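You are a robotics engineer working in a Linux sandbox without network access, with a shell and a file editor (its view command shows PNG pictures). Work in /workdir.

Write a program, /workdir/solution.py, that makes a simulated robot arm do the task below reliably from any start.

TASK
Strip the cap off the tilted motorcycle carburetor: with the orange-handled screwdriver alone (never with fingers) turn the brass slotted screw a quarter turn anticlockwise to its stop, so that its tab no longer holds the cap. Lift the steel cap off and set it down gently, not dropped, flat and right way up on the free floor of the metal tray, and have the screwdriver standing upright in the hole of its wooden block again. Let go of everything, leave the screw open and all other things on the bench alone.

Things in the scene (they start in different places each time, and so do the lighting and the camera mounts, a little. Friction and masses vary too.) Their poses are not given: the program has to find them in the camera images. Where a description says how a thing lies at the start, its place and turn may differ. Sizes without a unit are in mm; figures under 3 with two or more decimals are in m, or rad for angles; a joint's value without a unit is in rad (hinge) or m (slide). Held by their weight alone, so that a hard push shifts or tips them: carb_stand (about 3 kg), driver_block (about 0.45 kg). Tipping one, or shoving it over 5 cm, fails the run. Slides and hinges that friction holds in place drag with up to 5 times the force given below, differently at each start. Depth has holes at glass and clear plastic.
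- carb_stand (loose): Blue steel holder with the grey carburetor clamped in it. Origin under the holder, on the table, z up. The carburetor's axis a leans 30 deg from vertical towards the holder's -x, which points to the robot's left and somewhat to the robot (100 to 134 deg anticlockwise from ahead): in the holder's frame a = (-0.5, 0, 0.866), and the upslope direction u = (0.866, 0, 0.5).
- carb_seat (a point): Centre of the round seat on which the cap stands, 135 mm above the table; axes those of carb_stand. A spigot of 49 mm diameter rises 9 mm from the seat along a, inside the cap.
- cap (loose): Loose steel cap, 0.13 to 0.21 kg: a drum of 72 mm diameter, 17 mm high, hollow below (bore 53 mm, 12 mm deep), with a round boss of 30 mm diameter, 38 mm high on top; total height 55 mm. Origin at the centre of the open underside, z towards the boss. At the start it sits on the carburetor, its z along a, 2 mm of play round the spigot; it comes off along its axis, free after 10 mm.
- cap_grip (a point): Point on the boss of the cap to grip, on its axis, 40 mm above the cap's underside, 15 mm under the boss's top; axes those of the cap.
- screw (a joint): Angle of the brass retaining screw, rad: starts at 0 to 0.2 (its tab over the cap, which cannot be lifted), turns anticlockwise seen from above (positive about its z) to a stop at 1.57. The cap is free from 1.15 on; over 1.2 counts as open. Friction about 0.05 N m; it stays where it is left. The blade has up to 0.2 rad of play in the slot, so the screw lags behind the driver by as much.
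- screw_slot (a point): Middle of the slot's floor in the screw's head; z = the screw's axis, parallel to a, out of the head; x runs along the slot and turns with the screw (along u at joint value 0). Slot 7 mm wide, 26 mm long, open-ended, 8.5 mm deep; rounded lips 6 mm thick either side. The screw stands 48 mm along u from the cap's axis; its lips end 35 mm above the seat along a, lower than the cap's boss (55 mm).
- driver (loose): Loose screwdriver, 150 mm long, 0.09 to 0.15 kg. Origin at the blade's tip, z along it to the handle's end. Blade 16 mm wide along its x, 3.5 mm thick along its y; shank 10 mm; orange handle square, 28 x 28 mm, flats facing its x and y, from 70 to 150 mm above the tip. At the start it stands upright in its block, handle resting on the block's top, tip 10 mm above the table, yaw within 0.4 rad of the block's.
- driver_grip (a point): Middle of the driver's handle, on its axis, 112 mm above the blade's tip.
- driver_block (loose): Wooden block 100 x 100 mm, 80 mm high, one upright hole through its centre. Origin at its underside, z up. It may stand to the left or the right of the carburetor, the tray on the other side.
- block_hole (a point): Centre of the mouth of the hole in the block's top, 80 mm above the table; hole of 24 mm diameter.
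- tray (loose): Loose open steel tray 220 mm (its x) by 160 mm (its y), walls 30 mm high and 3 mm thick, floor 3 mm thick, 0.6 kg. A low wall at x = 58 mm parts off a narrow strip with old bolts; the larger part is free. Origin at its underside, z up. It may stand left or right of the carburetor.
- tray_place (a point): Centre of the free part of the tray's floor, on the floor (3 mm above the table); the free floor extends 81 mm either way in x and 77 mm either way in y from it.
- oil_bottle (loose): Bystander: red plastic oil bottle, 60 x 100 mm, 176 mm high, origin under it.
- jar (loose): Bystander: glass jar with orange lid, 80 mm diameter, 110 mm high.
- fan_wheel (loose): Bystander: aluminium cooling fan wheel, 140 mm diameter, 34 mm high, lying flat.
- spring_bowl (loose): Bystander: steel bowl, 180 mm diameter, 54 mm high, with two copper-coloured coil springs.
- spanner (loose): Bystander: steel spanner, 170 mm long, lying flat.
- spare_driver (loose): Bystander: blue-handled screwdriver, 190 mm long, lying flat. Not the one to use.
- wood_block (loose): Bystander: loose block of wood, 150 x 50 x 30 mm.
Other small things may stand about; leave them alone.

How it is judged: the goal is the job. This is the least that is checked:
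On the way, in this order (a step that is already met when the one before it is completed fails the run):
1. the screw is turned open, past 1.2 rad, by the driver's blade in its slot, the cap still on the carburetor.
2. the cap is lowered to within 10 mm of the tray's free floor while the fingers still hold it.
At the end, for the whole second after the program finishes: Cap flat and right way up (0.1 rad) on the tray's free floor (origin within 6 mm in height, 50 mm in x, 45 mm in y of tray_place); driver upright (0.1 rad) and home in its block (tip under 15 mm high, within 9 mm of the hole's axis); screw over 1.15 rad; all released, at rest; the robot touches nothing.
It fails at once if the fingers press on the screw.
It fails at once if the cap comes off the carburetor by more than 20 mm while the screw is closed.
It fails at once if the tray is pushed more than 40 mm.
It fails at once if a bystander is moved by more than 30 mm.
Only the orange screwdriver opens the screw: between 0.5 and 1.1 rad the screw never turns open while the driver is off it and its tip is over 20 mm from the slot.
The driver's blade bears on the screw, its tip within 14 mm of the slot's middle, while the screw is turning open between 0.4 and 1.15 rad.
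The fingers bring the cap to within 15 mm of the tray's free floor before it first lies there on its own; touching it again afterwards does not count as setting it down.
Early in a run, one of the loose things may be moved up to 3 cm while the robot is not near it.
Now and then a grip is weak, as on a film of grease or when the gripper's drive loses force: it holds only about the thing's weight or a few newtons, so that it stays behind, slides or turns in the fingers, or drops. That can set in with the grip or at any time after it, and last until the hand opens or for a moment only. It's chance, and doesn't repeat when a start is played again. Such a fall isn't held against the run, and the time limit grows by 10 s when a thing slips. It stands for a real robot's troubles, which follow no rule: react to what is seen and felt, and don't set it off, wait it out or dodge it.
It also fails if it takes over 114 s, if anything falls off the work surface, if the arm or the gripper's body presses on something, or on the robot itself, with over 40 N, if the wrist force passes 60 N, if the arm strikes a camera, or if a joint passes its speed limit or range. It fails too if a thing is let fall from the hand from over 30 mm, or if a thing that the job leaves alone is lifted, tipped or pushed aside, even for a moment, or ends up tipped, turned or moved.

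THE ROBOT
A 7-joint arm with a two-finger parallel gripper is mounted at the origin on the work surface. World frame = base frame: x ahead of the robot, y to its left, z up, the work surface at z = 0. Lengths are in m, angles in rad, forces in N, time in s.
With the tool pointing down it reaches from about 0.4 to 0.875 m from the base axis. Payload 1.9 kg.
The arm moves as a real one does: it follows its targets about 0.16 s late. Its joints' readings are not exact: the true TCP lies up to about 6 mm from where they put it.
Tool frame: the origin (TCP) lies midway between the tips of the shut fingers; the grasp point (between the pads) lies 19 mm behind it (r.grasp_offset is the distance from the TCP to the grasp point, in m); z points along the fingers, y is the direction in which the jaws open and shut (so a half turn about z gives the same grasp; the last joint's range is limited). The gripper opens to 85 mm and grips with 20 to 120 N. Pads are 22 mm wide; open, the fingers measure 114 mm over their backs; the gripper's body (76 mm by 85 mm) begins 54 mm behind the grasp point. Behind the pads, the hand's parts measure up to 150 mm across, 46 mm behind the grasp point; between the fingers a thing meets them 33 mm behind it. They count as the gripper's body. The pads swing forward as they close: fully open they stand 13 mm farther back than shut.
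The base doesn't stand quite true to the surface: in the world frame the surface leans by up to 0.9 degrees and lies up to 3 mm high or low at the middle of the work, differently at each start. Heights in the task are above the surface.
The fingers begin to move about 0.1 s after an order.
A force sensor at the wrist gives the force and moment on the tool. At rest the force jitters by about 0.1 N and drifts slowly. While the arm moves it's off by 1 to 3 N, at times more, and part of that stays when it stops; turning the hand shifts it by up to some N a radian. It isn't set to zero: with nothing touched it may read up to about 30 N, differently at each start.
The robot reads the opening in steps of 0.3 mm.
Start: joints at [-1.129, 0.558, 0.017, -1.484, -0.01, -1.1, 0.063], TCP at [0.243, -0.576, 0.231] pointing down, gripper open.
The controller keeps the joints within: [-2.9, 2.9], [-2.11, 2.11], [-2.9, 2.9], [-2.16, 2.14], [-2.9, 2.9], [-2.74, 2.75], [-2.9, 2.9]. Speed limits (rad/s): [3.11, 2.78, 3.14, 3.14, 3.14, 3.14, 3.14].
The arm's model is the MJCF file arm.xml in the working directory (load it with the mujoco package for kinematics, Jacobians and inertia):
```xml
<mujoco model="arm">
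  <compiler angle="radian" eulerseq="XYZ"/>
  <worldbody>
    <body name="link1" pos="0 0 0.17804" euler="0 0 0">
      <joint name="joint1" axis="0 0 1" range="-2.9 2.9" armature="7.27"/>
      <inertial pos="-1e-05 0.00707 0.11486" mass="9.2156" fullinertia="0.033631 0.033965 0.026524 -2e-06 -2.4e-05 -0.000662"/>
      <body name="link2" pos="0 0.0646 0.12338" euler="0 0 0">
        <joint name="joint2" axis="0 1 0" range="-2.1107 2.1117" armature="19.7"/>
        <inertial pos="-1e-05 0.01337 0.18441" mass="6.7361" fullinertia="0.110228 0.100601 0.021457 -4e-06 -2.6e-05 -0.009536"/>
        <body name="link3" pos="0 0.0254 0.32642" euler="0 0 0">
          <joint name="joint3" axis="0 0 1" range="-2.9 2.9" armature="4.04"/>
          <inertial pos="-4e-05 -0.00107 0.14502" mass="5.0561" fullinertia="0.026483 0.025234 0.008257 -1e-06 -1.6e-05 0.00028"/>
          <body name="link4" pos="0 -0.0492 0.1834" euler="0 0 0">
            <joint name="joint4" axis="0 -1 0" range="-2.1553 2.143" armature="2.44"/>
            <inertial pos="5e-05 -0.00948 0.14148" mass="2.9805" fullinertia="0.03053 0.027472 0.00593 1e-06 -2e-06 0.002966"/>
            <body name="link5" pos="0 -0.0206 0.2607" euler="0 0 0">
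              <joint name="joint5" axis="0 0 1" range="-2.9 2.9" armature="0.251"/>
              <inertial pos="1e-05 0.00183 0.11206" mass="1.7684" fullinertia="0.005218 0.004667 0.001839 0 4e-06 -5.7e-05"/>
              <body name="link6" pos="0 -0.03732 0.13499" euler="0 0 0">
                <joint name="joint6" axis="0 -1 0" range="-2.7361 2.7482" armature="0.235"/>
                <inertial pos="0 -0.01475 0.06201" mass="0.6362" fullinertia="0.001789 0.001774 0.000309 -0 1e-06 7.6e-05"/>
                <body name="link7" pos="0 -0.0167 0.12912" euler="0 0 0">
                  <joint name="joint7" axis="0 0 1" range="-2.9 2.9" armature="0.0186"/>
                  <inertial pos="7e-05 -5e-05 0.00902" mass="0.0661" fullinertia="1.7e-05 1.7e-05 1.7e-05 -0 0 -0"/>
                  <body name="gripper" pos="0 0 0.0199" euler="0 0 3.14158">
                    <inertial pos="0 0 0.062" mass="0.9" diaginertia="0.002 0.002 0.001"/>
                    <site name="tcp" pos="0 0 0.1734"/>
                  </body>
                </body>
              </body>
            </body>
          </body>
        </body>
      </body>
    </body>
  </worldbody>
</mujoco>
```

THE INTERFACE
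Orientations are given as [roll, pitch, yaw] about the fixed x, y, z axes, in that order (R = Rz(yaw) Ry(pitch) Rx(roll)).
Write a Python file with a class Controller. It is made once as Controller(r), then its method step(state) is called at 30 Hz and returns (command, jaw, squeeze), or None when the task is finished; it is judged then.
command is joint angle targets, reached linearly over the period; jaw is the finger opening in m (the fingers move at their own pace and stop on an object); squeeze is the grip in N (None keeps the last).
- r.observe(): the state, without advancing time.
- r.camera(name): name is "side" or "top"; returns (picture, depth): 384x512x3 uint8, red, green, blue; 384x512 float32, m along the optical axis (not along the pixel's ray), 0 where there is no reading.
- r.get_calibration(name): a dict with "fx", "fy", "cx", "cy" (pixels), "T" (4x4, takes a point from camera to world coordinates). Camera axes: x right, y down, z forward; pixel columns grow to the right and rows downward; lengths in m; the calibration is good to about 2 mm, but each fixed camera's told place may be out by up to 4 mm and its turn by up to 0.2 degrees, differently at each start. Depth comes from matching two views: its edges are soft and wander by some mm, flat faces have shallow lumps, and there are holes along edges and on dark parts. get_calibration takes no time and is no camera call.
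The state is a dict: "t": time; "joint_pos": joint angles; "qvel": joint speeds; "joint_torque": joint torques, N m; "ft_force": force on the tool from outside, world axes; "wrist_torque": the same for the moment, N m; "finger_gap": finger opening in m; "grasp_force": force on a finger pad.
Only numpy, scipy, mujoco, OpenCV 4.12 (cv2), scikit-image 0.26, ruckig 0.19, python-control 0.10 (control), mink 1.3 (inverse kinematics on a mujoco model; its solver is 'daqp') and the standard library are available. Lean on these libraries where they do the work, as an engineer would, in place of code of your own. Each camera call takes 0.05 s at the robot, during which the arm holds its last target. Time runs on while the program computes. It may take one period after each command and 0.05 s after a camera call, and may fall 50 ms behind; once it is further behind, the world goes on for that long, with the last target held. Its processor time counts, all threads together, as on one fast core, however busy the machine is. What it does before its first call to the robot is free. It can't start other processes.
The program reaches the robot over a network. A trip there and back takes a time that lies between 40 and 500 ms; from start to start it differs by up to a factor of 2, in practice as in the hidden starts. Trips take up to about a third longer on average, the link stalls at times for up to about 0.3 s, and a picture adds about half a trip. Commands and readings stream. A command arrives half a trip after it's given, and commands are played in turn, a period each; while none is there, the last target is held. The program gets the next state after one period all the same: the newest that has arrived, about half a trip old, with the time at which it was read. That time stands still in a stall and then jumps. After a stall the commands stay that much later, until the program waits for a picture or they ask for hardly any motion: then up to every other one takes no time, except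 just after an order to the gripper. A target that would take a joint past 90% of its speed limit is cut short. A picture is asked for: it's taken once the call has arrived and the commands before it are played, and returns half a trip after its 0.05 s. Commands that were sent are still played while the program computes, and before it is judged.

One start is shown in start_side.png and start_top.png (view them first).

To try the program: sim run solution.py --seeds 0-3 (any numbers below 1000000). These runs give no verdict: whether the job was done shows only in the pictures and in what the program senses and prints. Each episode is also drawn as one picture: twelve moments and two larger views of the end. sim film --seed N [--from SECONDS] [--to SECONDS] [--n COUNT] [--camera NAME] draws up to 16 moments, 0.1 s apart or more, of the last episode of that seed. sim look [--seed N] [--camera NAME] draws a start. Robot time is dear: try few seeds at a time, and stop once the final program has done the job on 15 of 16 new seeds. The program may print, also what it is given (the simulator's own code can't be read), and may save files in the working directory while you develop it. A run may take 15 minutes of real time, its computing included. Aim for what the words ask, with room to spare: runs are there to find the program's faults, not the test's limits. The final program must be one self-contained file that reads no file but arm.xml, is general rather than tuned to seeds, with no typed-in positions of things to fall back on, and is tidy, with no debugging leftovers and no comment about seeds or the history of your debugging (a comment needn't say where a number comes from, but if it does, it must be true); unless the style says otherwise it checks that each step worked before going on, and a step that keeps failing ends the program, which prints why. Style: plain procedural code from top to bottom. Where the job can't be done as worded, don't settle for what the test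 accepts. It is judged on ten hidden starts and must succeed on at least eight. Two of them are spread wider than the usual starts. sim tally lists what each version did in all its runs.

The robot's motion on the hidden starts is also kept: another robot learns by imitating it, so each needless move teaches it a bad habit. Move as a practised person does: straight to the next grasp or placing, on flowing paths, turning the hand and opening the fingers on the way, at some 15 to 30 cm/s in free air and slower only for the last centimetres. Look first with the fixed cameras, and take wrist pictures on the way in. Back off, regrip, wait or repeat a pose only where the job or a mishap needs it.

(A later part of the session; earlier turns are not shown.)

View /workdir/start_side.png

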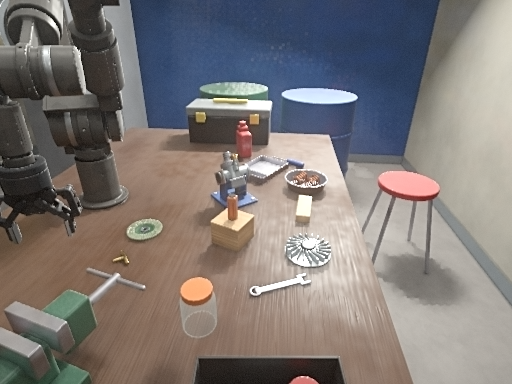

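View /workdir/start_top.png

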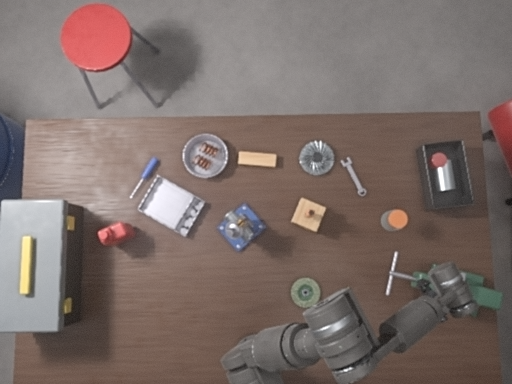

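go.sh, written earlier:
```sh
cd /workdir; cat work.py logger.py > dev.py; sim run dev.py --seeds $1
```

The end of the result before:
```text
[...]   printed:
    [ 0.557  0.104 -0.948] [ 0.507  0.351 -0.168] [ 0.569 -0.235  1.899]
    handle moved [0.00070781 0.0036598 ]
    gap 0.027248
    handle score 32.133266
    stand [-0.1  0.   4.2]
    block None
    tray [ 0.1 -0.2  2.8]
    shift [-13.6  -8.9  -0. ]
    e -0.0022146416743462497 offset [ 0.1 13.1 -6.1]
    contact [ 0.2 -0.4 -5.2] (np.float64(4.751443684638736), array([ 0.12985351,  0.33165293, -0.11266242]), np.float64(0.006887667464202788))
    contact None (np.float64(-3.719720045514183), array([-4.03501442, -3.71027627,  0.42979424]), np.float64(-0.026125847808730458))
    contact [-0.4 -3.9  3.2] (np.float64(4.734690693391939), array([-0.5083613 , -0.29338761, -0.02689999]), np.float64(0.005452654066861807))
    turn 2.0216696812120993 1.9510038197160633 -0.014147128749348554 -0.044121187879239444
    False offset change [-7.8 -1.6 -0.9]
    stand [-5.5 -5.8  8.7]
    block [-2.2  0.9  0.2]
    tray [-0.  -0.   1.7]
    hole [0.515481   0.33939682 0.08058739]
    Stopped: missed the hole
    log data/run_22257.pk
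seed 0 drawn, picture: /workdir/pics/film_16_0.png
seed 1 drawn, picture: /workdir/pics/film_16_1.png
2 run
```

```bash
cd /workdir; python pics.py 47743 22257; python plot.py 47743 2.5 9 pics/p0.png;  python plot.py 47743 11 30 pics/p1.png; python plot.py 22257 14 40 pics/p2.png
```

View /workdir/pics/z0.png

View /workdir/pics/p0.png

View /workdir/pics/p1.png

View /workdir/pics/p2.png

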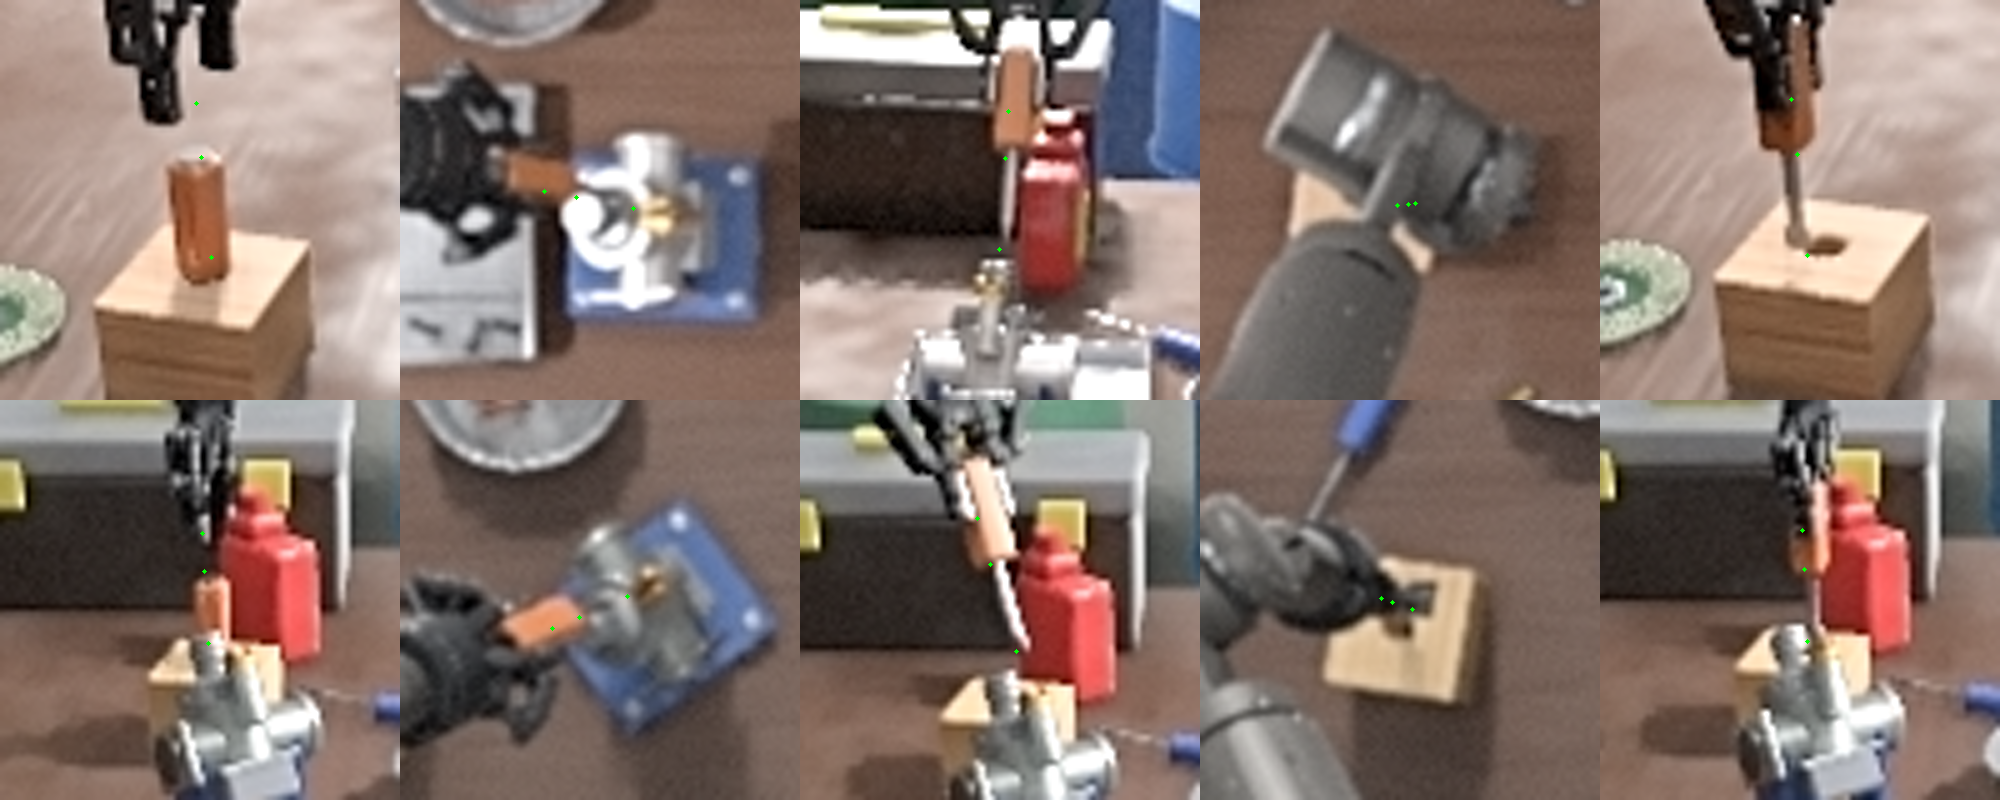

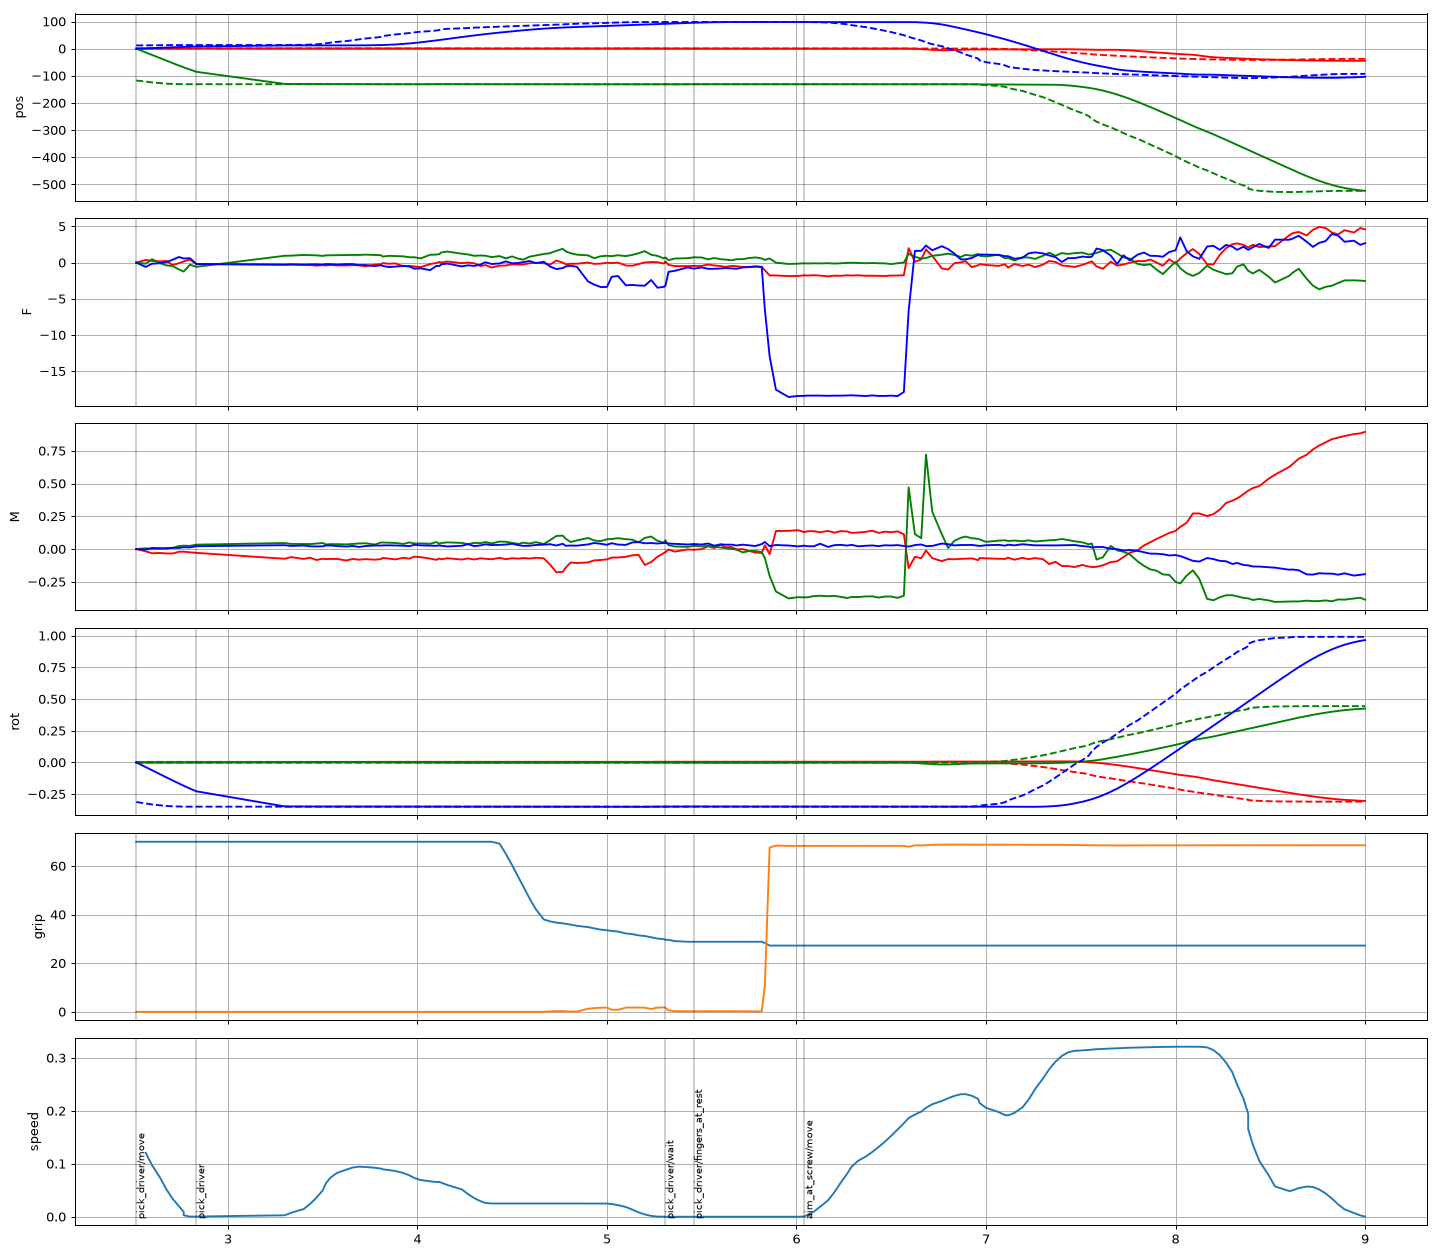

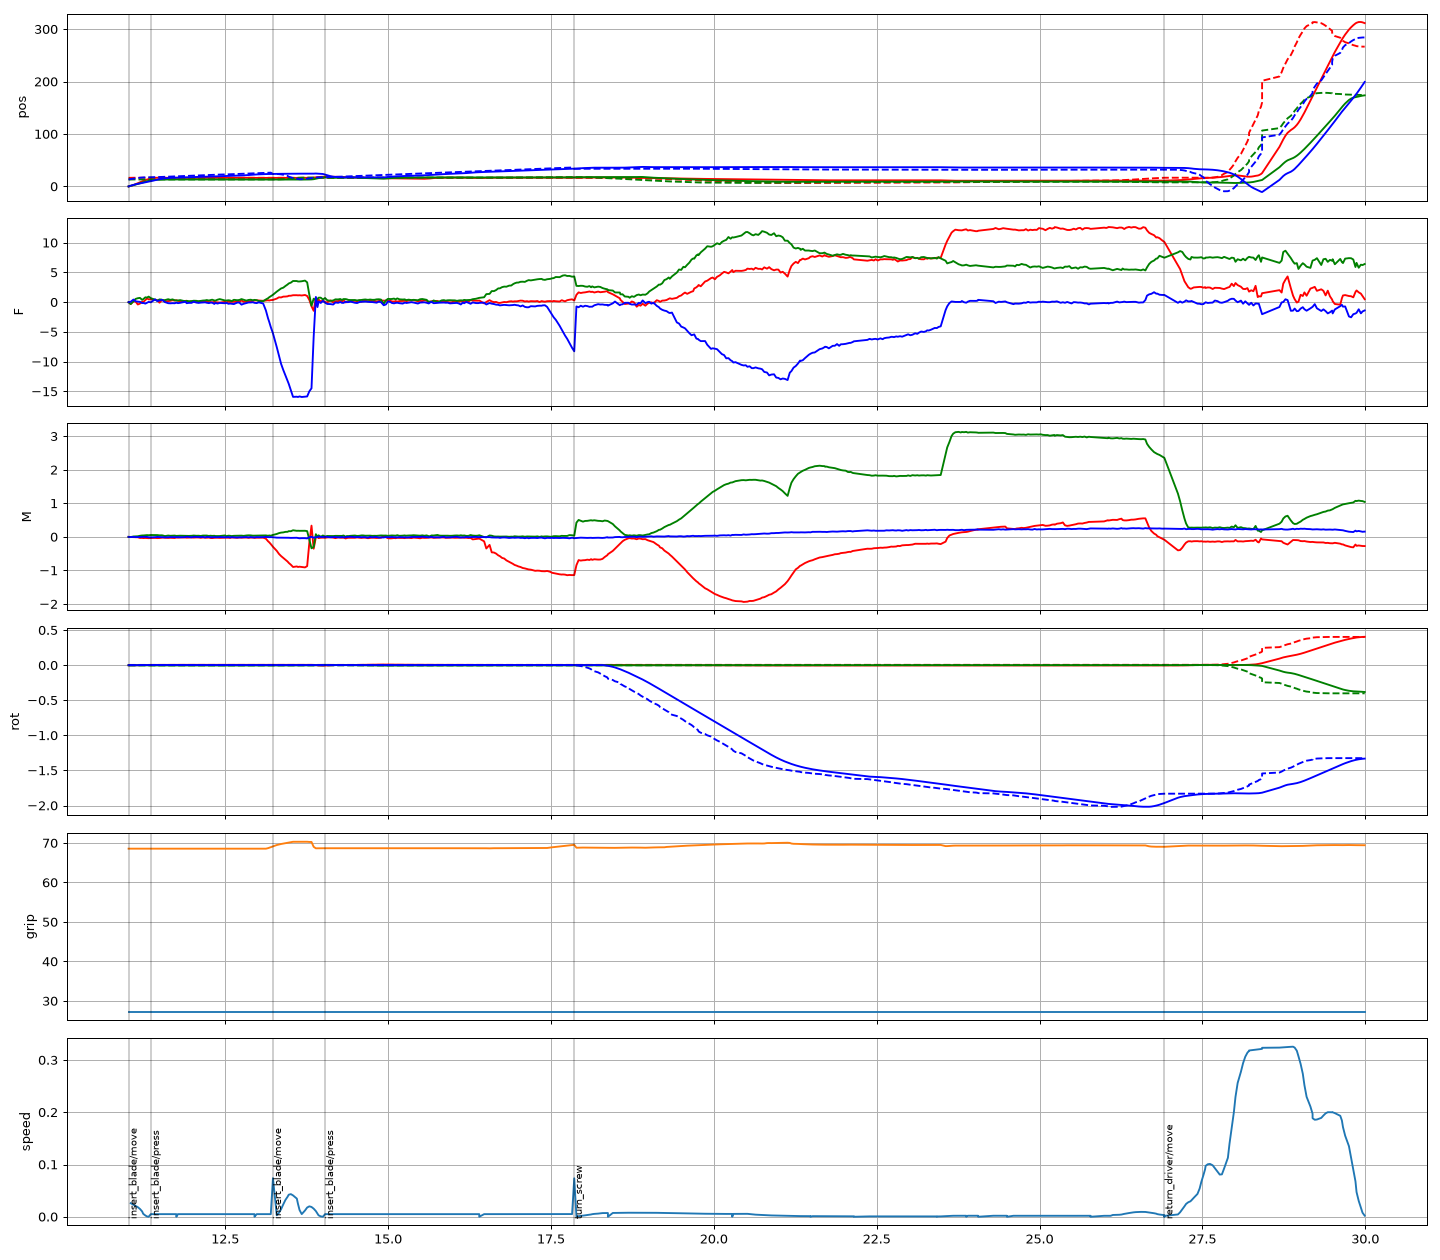

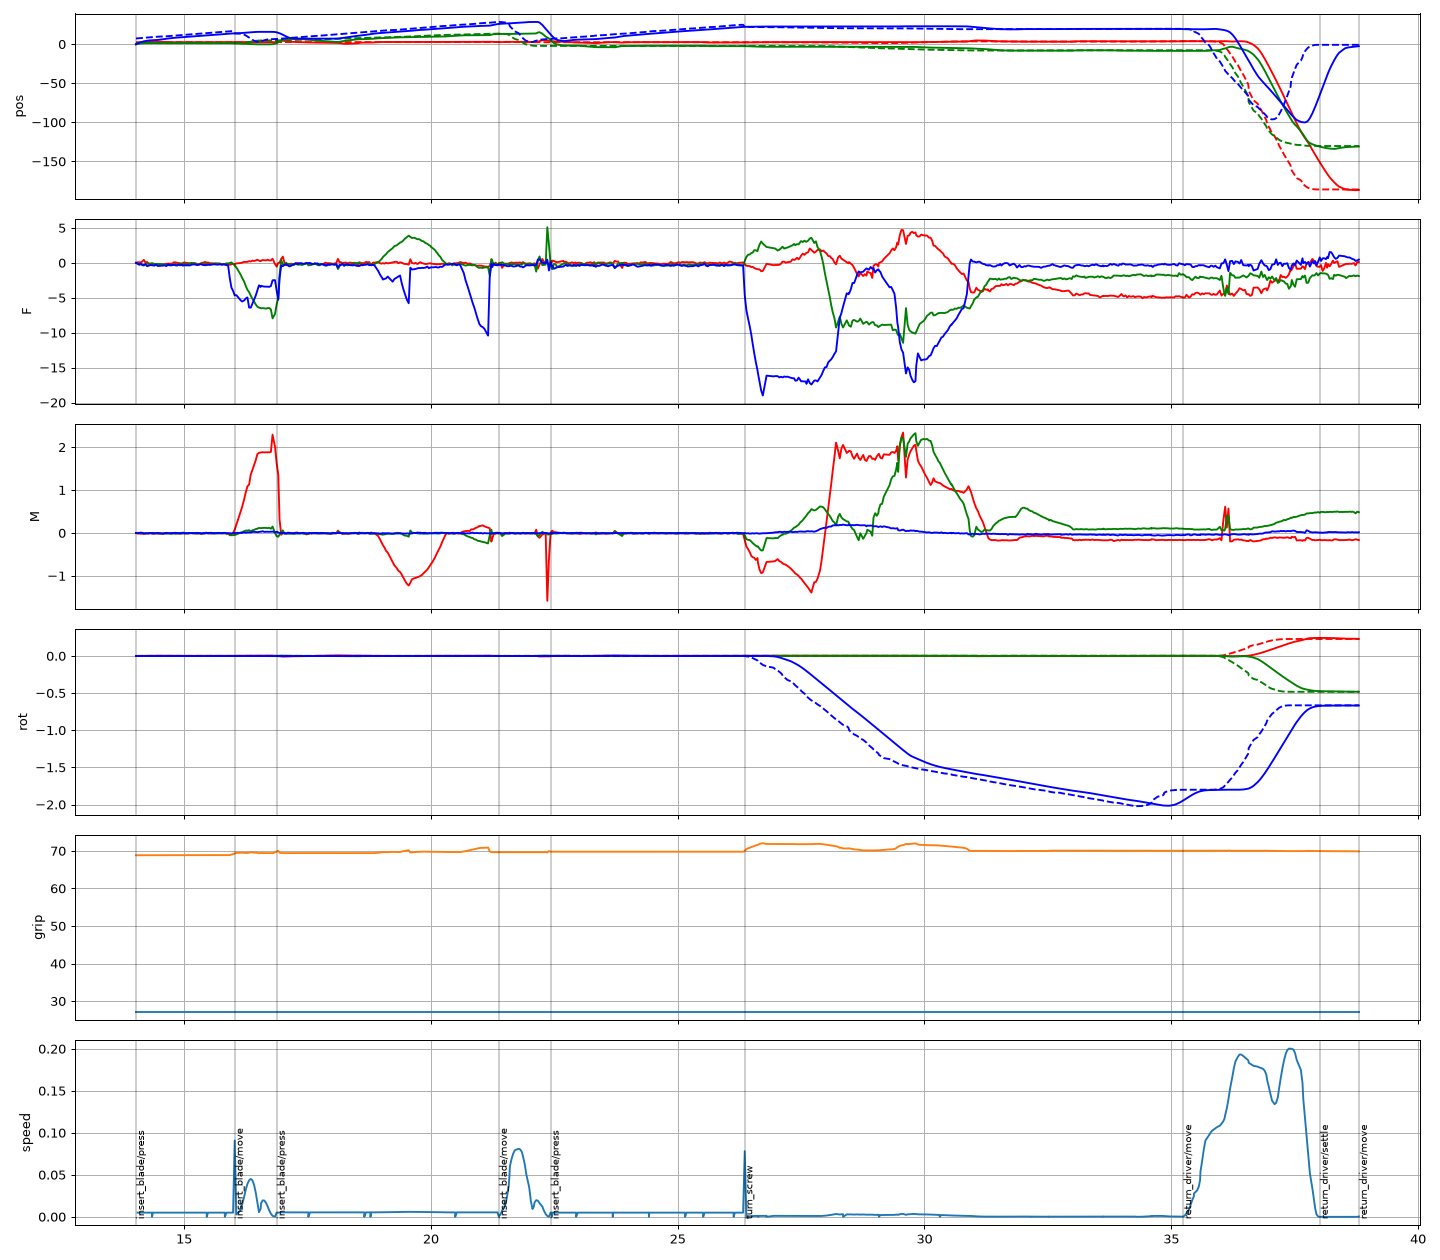

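```bash
cd /workdir; cat > off.py <<'E'
import pickle, numpy as np, cv2, importlib
import work as W
from work import *
class FR:
    grasp_offset=0.0187
    def camera(s,n): return s.q[0]['im'],s.q[0]['d']
    def get_calibration(s,n): return s.q.pop(0)['cal']
def setup(name):
    L=pickle.load(open(f'data/run_{name}.pk','rb')); load_arm(); bot.r=FR(); bot.r.q=L['pics'][:2]; assert survey(); return L
def V(p): bot.r.q=[p]; return look(p['name'])
def px(view,p):
    l=(p-view.eye)@view.rot; return l[...,:2]/l[...,2:]*view.focal+view.centre
E
cat > t4.py <<'E'
from off import *
import sys
rows=[]
for name in sys.argv[1:]:
    L=setup(name); row=[]
    ps=[p for p in L['pics'][2:] if p['rot'][2,2]>-.95][:2]
    slot,a,al=slot_pose()
    for p in ps:
        v=V(p); pos,rot=tool_pose(p['state']['joint_pos']); tip=pos+rot[:,2]*.1033
        if p['name']=='top': sh=handle_shift(v,tip,rot); print(sh@rot*1e3, (pos-p['pos'])*1e3)
        u,w=px(v,tip+a*.04).astype(int); Z=14
        for img in (p['im'][...,::-1],cv2.applyColorMap(np.clip(orangeness(v)*2.5,0,255).astype(np.uint8),cv2.COLORMAP_TURBO)):
            im=cv2.resize(img[w-25:w+25,u-17:u+17] if p['name']=='side' else img[w-25:w+25,u-20:u+14],None,fx=Z,fy=Z,interpolation=cv2.INTER_CUBIC); o=np.array([u-(17 if p['name']=='side' else 20),w-25])
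            f=lambda x: tuple(((px(v,x)-o+.5)*Z).astype(int))
            for s,col in ((0*sh,(0,255,0)),(sh,(255,0,255))):
                C=[[tip+s+a*h+rot[:,:2]@np.array(c)*.014 for c in ((1,1),(1,-1),(-1,-1),(-1,1))] for h in (.07,.15)]
                for k in range(4):
                    cv2.line(im,f(C[0][k]),f(C[1][k]),col); cv2.line(im,f(C[0][k]),f(C[0][k-1]),col);cv2.line(im,f(C[1][k]),f(C[1][k-1]),col)
                cv2.line(im,f(tip+s),f(tip+s+a*.07),col)
            cv2.circle(im,f(slot+a*.005),4,(0,0,255),-1)
            row.append(im)
    rows.append(np.hstack(row))
cv2.imwrite('pics/z0.png',np.vstack(rows))
E
python t4.py 47743 22257
```

View /workdir/pics/z0.png

```text
handle score 24.632895
[-1.82870638e+01 -1.57962998e+01  9.61624141e-16] [ 0.11041756 -0.32584488  0.30078076]
handle score 32.185562
[-1.44580978e+01 -9.42411518e+00 -5.49806492e-15] [ 0.10551689 -0.80701569  0.45434023]
```

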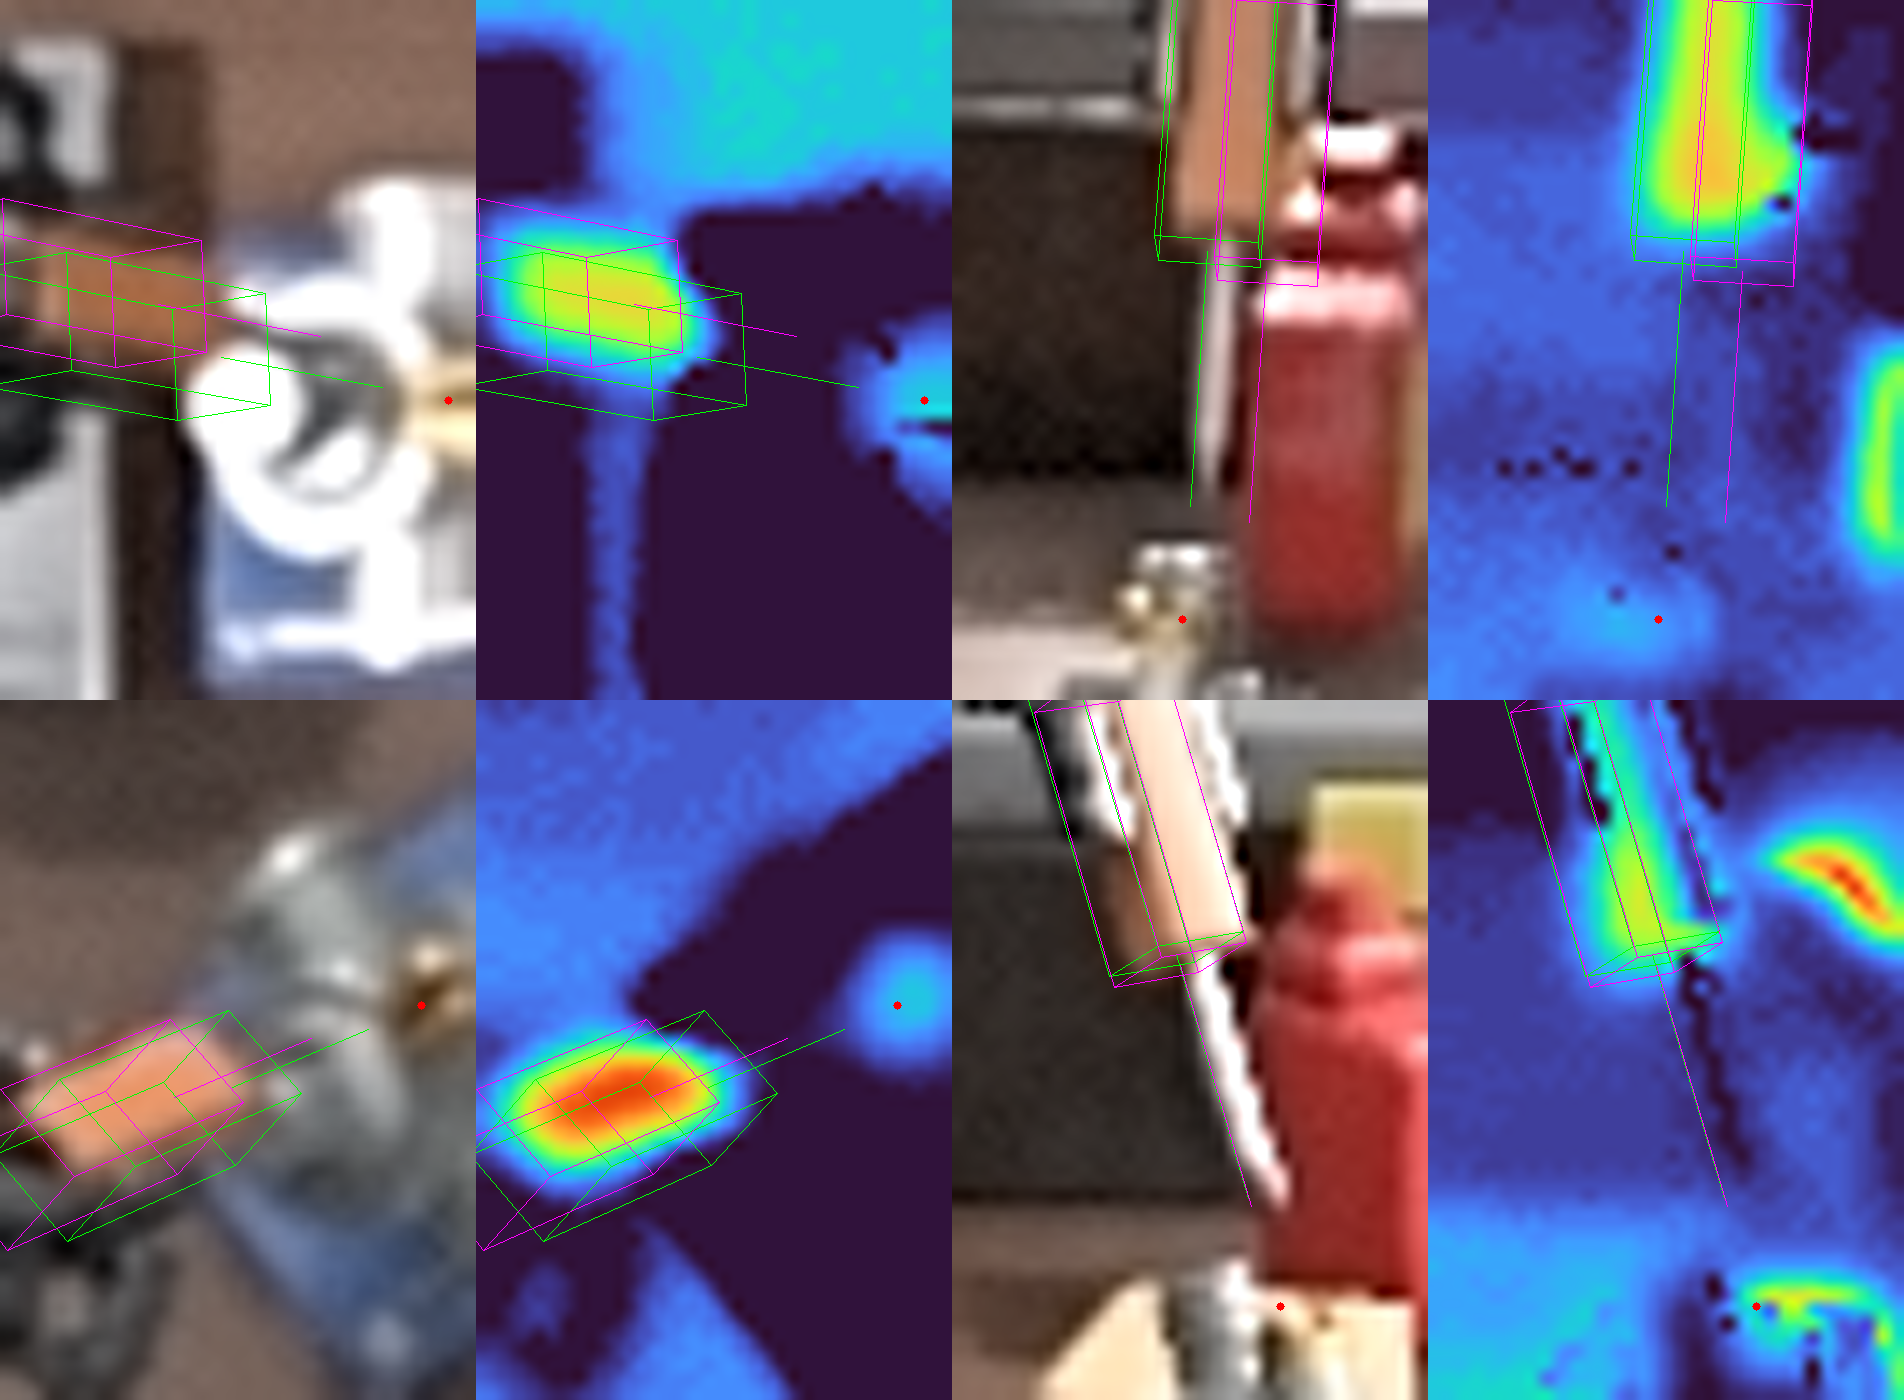

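```bash
cd /workdir; python - <<'E'
s=open('work.py').read()
s=s.replace("    follow_things(top)\n    print('shift'","    look('top'); look('side')  #DBG\n    shift = shift + 0.013 * unit(across(top.eye - pos, rot[:, 2]))\n    follow_things(top)\n    print('shift'")
a=s.index("def insert_blade"); b=s.index("def return_driver")
s=s[:a]+'''def probe(direction, dist, force=1.5):  #DBG
    start = aimed()
    while (aimed() - start) @ direction < dist:
        if -felt()[1] @ direction > force: return reached() + felt()[1] / 8000
        if bot.fresh: command(aimed() + direction * (0.005 if dist > .02 else .002) * DT, bot.rot)
        yield


def insert_blade():
    slot, axis, along = slot_pose()
    slot = slot - scene.offset
    rot = hand_rot(axis, along * np.sign(along @ bot.rot[:, 0]))
    u = carb_frame()[2]
    yield from move((slot + 0.03 * axis - 0.008 * u, rot, NEAR), (slot + 0.017 * axis - 0.008 * u, rot, 0.03))
    yield from wait(.5); tare()
    c = yield from probe(-u, 0.035)
    du = (c - slot) @ u + 0.0265
    print('boss du', du * 1000)
    slot = slot + du * u
    yield from move((slot + 0.018 * axis, rot, .05))
    for aside in (0.0, -0.005, 0.005):
        goal = slot + aside * rot[:, 1]
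        yield from move((goal + 0.018 * axis, rot, NEAR), (goal + 0.0105 * axis, rot, 0.03))
        tare()
        contact = yield from press(0.022, yielding=True)
        print('contact', None if contact is None else np.round((contact - slot) @ rot * 1000, 1), felt())  #DBG
        if contact is not None and (contact - slot) @ axis < 0.0015:
            yield from move((aimed() + 0.003 * axis, rot, .02))
            yield from wait(.5)
            c1 = yield from probe(rot[:, 1], .008)
            c2 = yield from probe(-rot[:, 1], .012)
            print('walls', (c1 - slot) @ rot[:, 1] * 1000, (c2 - slot) @ rot[:, 1] * 1000)
            mid = (c1 + c2) / 2
            bot.truth_tcp = mid - rot @ bot.tool + axis * ((contact - mid) @ axis)
            bot.truth_rot = rot
            yield from move((aimed() + across(mid - aimed(), axis), rot, .02))
            return True
    return False


def turn_screw():
    """Turn until the stop is felt, letting the slot guide the blade. True if the stop came where it should."""
    axis, start = -bot.rot[:, 2], bot.rot
    angle, rate, drag = 0.0, 0.0, [0.0]
    expected = SCREW_STOP + BLADE_PLAY - SCREW_START
    while angle < expected + 0.35:
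        push, sideways, torque = felt()
        if torque > np.median(drag) + (0.2 if angle > expected - 0.3 else 0.5):
            break
        if bot.fresh:
            ease = np.clip(1.4 - np.linalg.norm(sideways) / 5, 0.15, 1)
            rate = min(rate + 0.8 * DT, np.clip(2.0 * (expected - 0.1 - angle), 0.12, 0.4 * ease))
            angle += rate * DT
            lift = np.clip(push - 5.0, 0, 10) * 0.0002 * DT * axis
            bot.tool[0] += 0.0015 * rate * DT * sideways @ bot.rot[:, 1]
            command(aimed() + give_way() + lift, turn(axis, rate * DT) @ bot.rot)
            if angle > 0.7:
                drag.append(torque)
        yield
    actual = tool_pose(bot.state["joint_pos"])[1]
    stopped = Rotation.from_matrix(actual @ start.T).as_rotvec() @ axis
    print('turn', angle, stopped, np.median(drag), torque, 'e', bot.tool[0])  #DBG
    for point, rot in route((aimed(), turn(axis, stopped - 0.15) @ start, NEAR)):
        command(aimed() + give_way(), rot)
        yield
    return abs(stopped - expected) < 0.25


'''+s[b:]
s=s.replace("    scene.pick_rot = rot\n","    scene.pick_rot, scene.pick_pos = rot, bot.pos\n")
s=s.replace("""    bot.squeeze = LIGHT
    yield from move((home + 0.076""","""    print('home vs pick', np.round((home - rot @ bot.tool - scene.pick_pos) @ scene.pick_rot * 1000, 1))
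    home = home + rot[:, 0] * ((scene.pick_pos + rot @ bot.tool - home) @ rot[:, 0])
    yield from move((home + 0.076""").replace("speed=0.012","speed=0.006")
s=s.replace("rot = nearest_grasp(home, up, heading(scene.block[2]))\n    clear","rot = scene.pick_rot\n    clear")
s=s.replace("    scene.offset = slot_pose()[0] - aimed()\n","    if ok: scene.offset = slot_pose()[0] - aimed()\n")
open('work.py','w').write(s)
E
sh go.sh 0-2
```

```text
seed 0: ran (60.83 s, 0.42 s of it while the program computed)
  peaks (forces smoothed over 0.04 s; joint_speed as a share of its limit): {'wrist_N': 28.83, 'joint_speed': 0.7}
  printed:
    [ 0.574  0.071 -1.599] [ 0.427 -0.234 -0.135] [ 0.583  0.254 -3.127]
    handle moved [-0.0009683  0.0004515]
    gap 0.027248
    handle score 23.648798
    stand [ -0.9  -0.8 -12.6]
    block [-0.4  0.2 -1.2]
    tray [ 3.3  0.8 10.5]
    shift [-1.1 -8.   0. ]
    e -0.00775606866716284 offset [ 8.5 -5.3  2.9]
    boss du -0.3757811533854176
    contact [-0.4 -0.1  0.1] (np.float64(4.859627887499206), array([-0.64941522,  0.05176862, -0.01882775]), np.float64(-0.0009696772852726478))
    walls -0.3790954704197041 0.0545021707541628
    turn 2.0212432458525535 1.972642675019855 0.4017016589778264 0.4898093949852462 e -0.006171834527522929
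    False offset change [0. 0. 0.]
    stand [  4.7   8.  168.8]
    block None
    tray [-0.   0.5  0.9]
    home vs pick [-3.  -4.1  0. ]
    hole None
    home [0.4 0.4 2.6] (np.float64(5.261263268378701), array([-0.50212312,  0.31897479,  0.00338634]), np.float64(0.007942335608937251))
    cap gap 0.029344000000000002 (np.float64(13.11765042220243), array([-5.10399417, -4.65109035,  2.17804678]), np.float64(0.0773595357521983))
    tray [ 0.5 -0.4  7.3] 0.028820000000000002
    log data/run_47743.pk
seed 1: stopped at 60.77 s: the force at the wrist passed 60 N (60.77 s, 0.37 s of it while the program computed)
  peaks (forces smoothed over 0.04 s; joint_speed as a share of its limit): {'wrist_N': 69.45, 'joint_speed': 0.5}
  printed:
    [ 0.557  0.104 -0.948] [ 0.507  0.351 -0.168] [ 0.569 -0.235  1.899]
    handle moved [0.00034945 0.00304954]
    gap 0.027248
    handle score 32.335255
    stand [-0.1  0.2  2.6]
    block None
    tray [ 0.2 -0.1  3.4]
    shift [-1.4 -3.9 -0. ]
    e -0.0025652673028569227 offset [3.6 1.8 0.3]
    boss du 1.824046124381768
    contact [-0.4 -0.4  2.9] (np.float64(5.190855180519464), array([-0.66544387, -0.25211831, -0.09664106]), np.float64(-0.0035852830370225975))
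    walls -1.4610194969632546 -0.2404071668304944
    turn 2.0218530204615233 1.9544873224326964 0.005377364740766324 -0.04976780295090507 e -0.002512869991966289
    False offset change [0. 0. 0.]
    stand [ 0.5 -0.2  1.5]
    block [-2.2  0.8 -0.3]
    tray [ 0.1 -0.1  3.2]
    home vs pick [-0.8  2.4 -0. ]
    hole None
    home [ 0.1 -0.1  0.2] (np.float64(6.280967156970707), array([-0.57352495, -0.25550607,  0.00757918]), np.float64(-0.0073207384276594125))
    cap gap 0.029344000000000002 (np.float64(7.8315836619789065), array([ 0.35396304, -0.33830139,  0.27137486]), np.float64(-0.0012479470689038769))
seed 2: ran (26.97 s, 0.31 s of it while the program computed)
  peaks (forces smoothed over 0.04 s; joint_speed as a share of its limit): {'wrist_N': 29.81, 'joint_speed': 0.43}
  printed:
    [ 0.606  0.075 -0.923] [ 0.469 -0.283 -0.525] [0.405 0.196 1.238]
    handle moved [-0.00030298  0.00015821]
    gap 0.027248
    handle score 18.204275
    stand [-0.3  0.   7.8]
    block [ -2.    1.7 -16. ]
    tray [-0.6  0.   7.9]
    shift [ 6.2 -5.2  0. ]
    e 0.004801435055746096 offset [4.7 2.6 0.5]
    boss du 1.1868250204993096
    contact [ 0.1 -0.  -2.5] (np.float64(6.893896588866332), array([-1.03043979, -0.29969643, -0.22869876]), np.float64(0.00508018038043224))
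    contact [  0.1  -6.2 -10.7] (np.float64(8.810663815355149), array([-1.13424667, -1.69308247,  0.35791032]), np.float64(0.0016037047143467485))
    contact [ -1.4   4.7 -10.5] (np.float64(7.331592048286304), array([-0.76610556,  0.19700855, -0.357786  ]), np.float64(0.007361785729083971))
    Stopped: no slot
    log data/run_40619.pk
seed 0 drawn, picture: /workdir/pics/film_19_0.png
seed 1 drawn, picture: /workdir/pics/film_19_1.png
seed 2 drawn, picture: /workdir/pics/film_19_2.png
3 run
```

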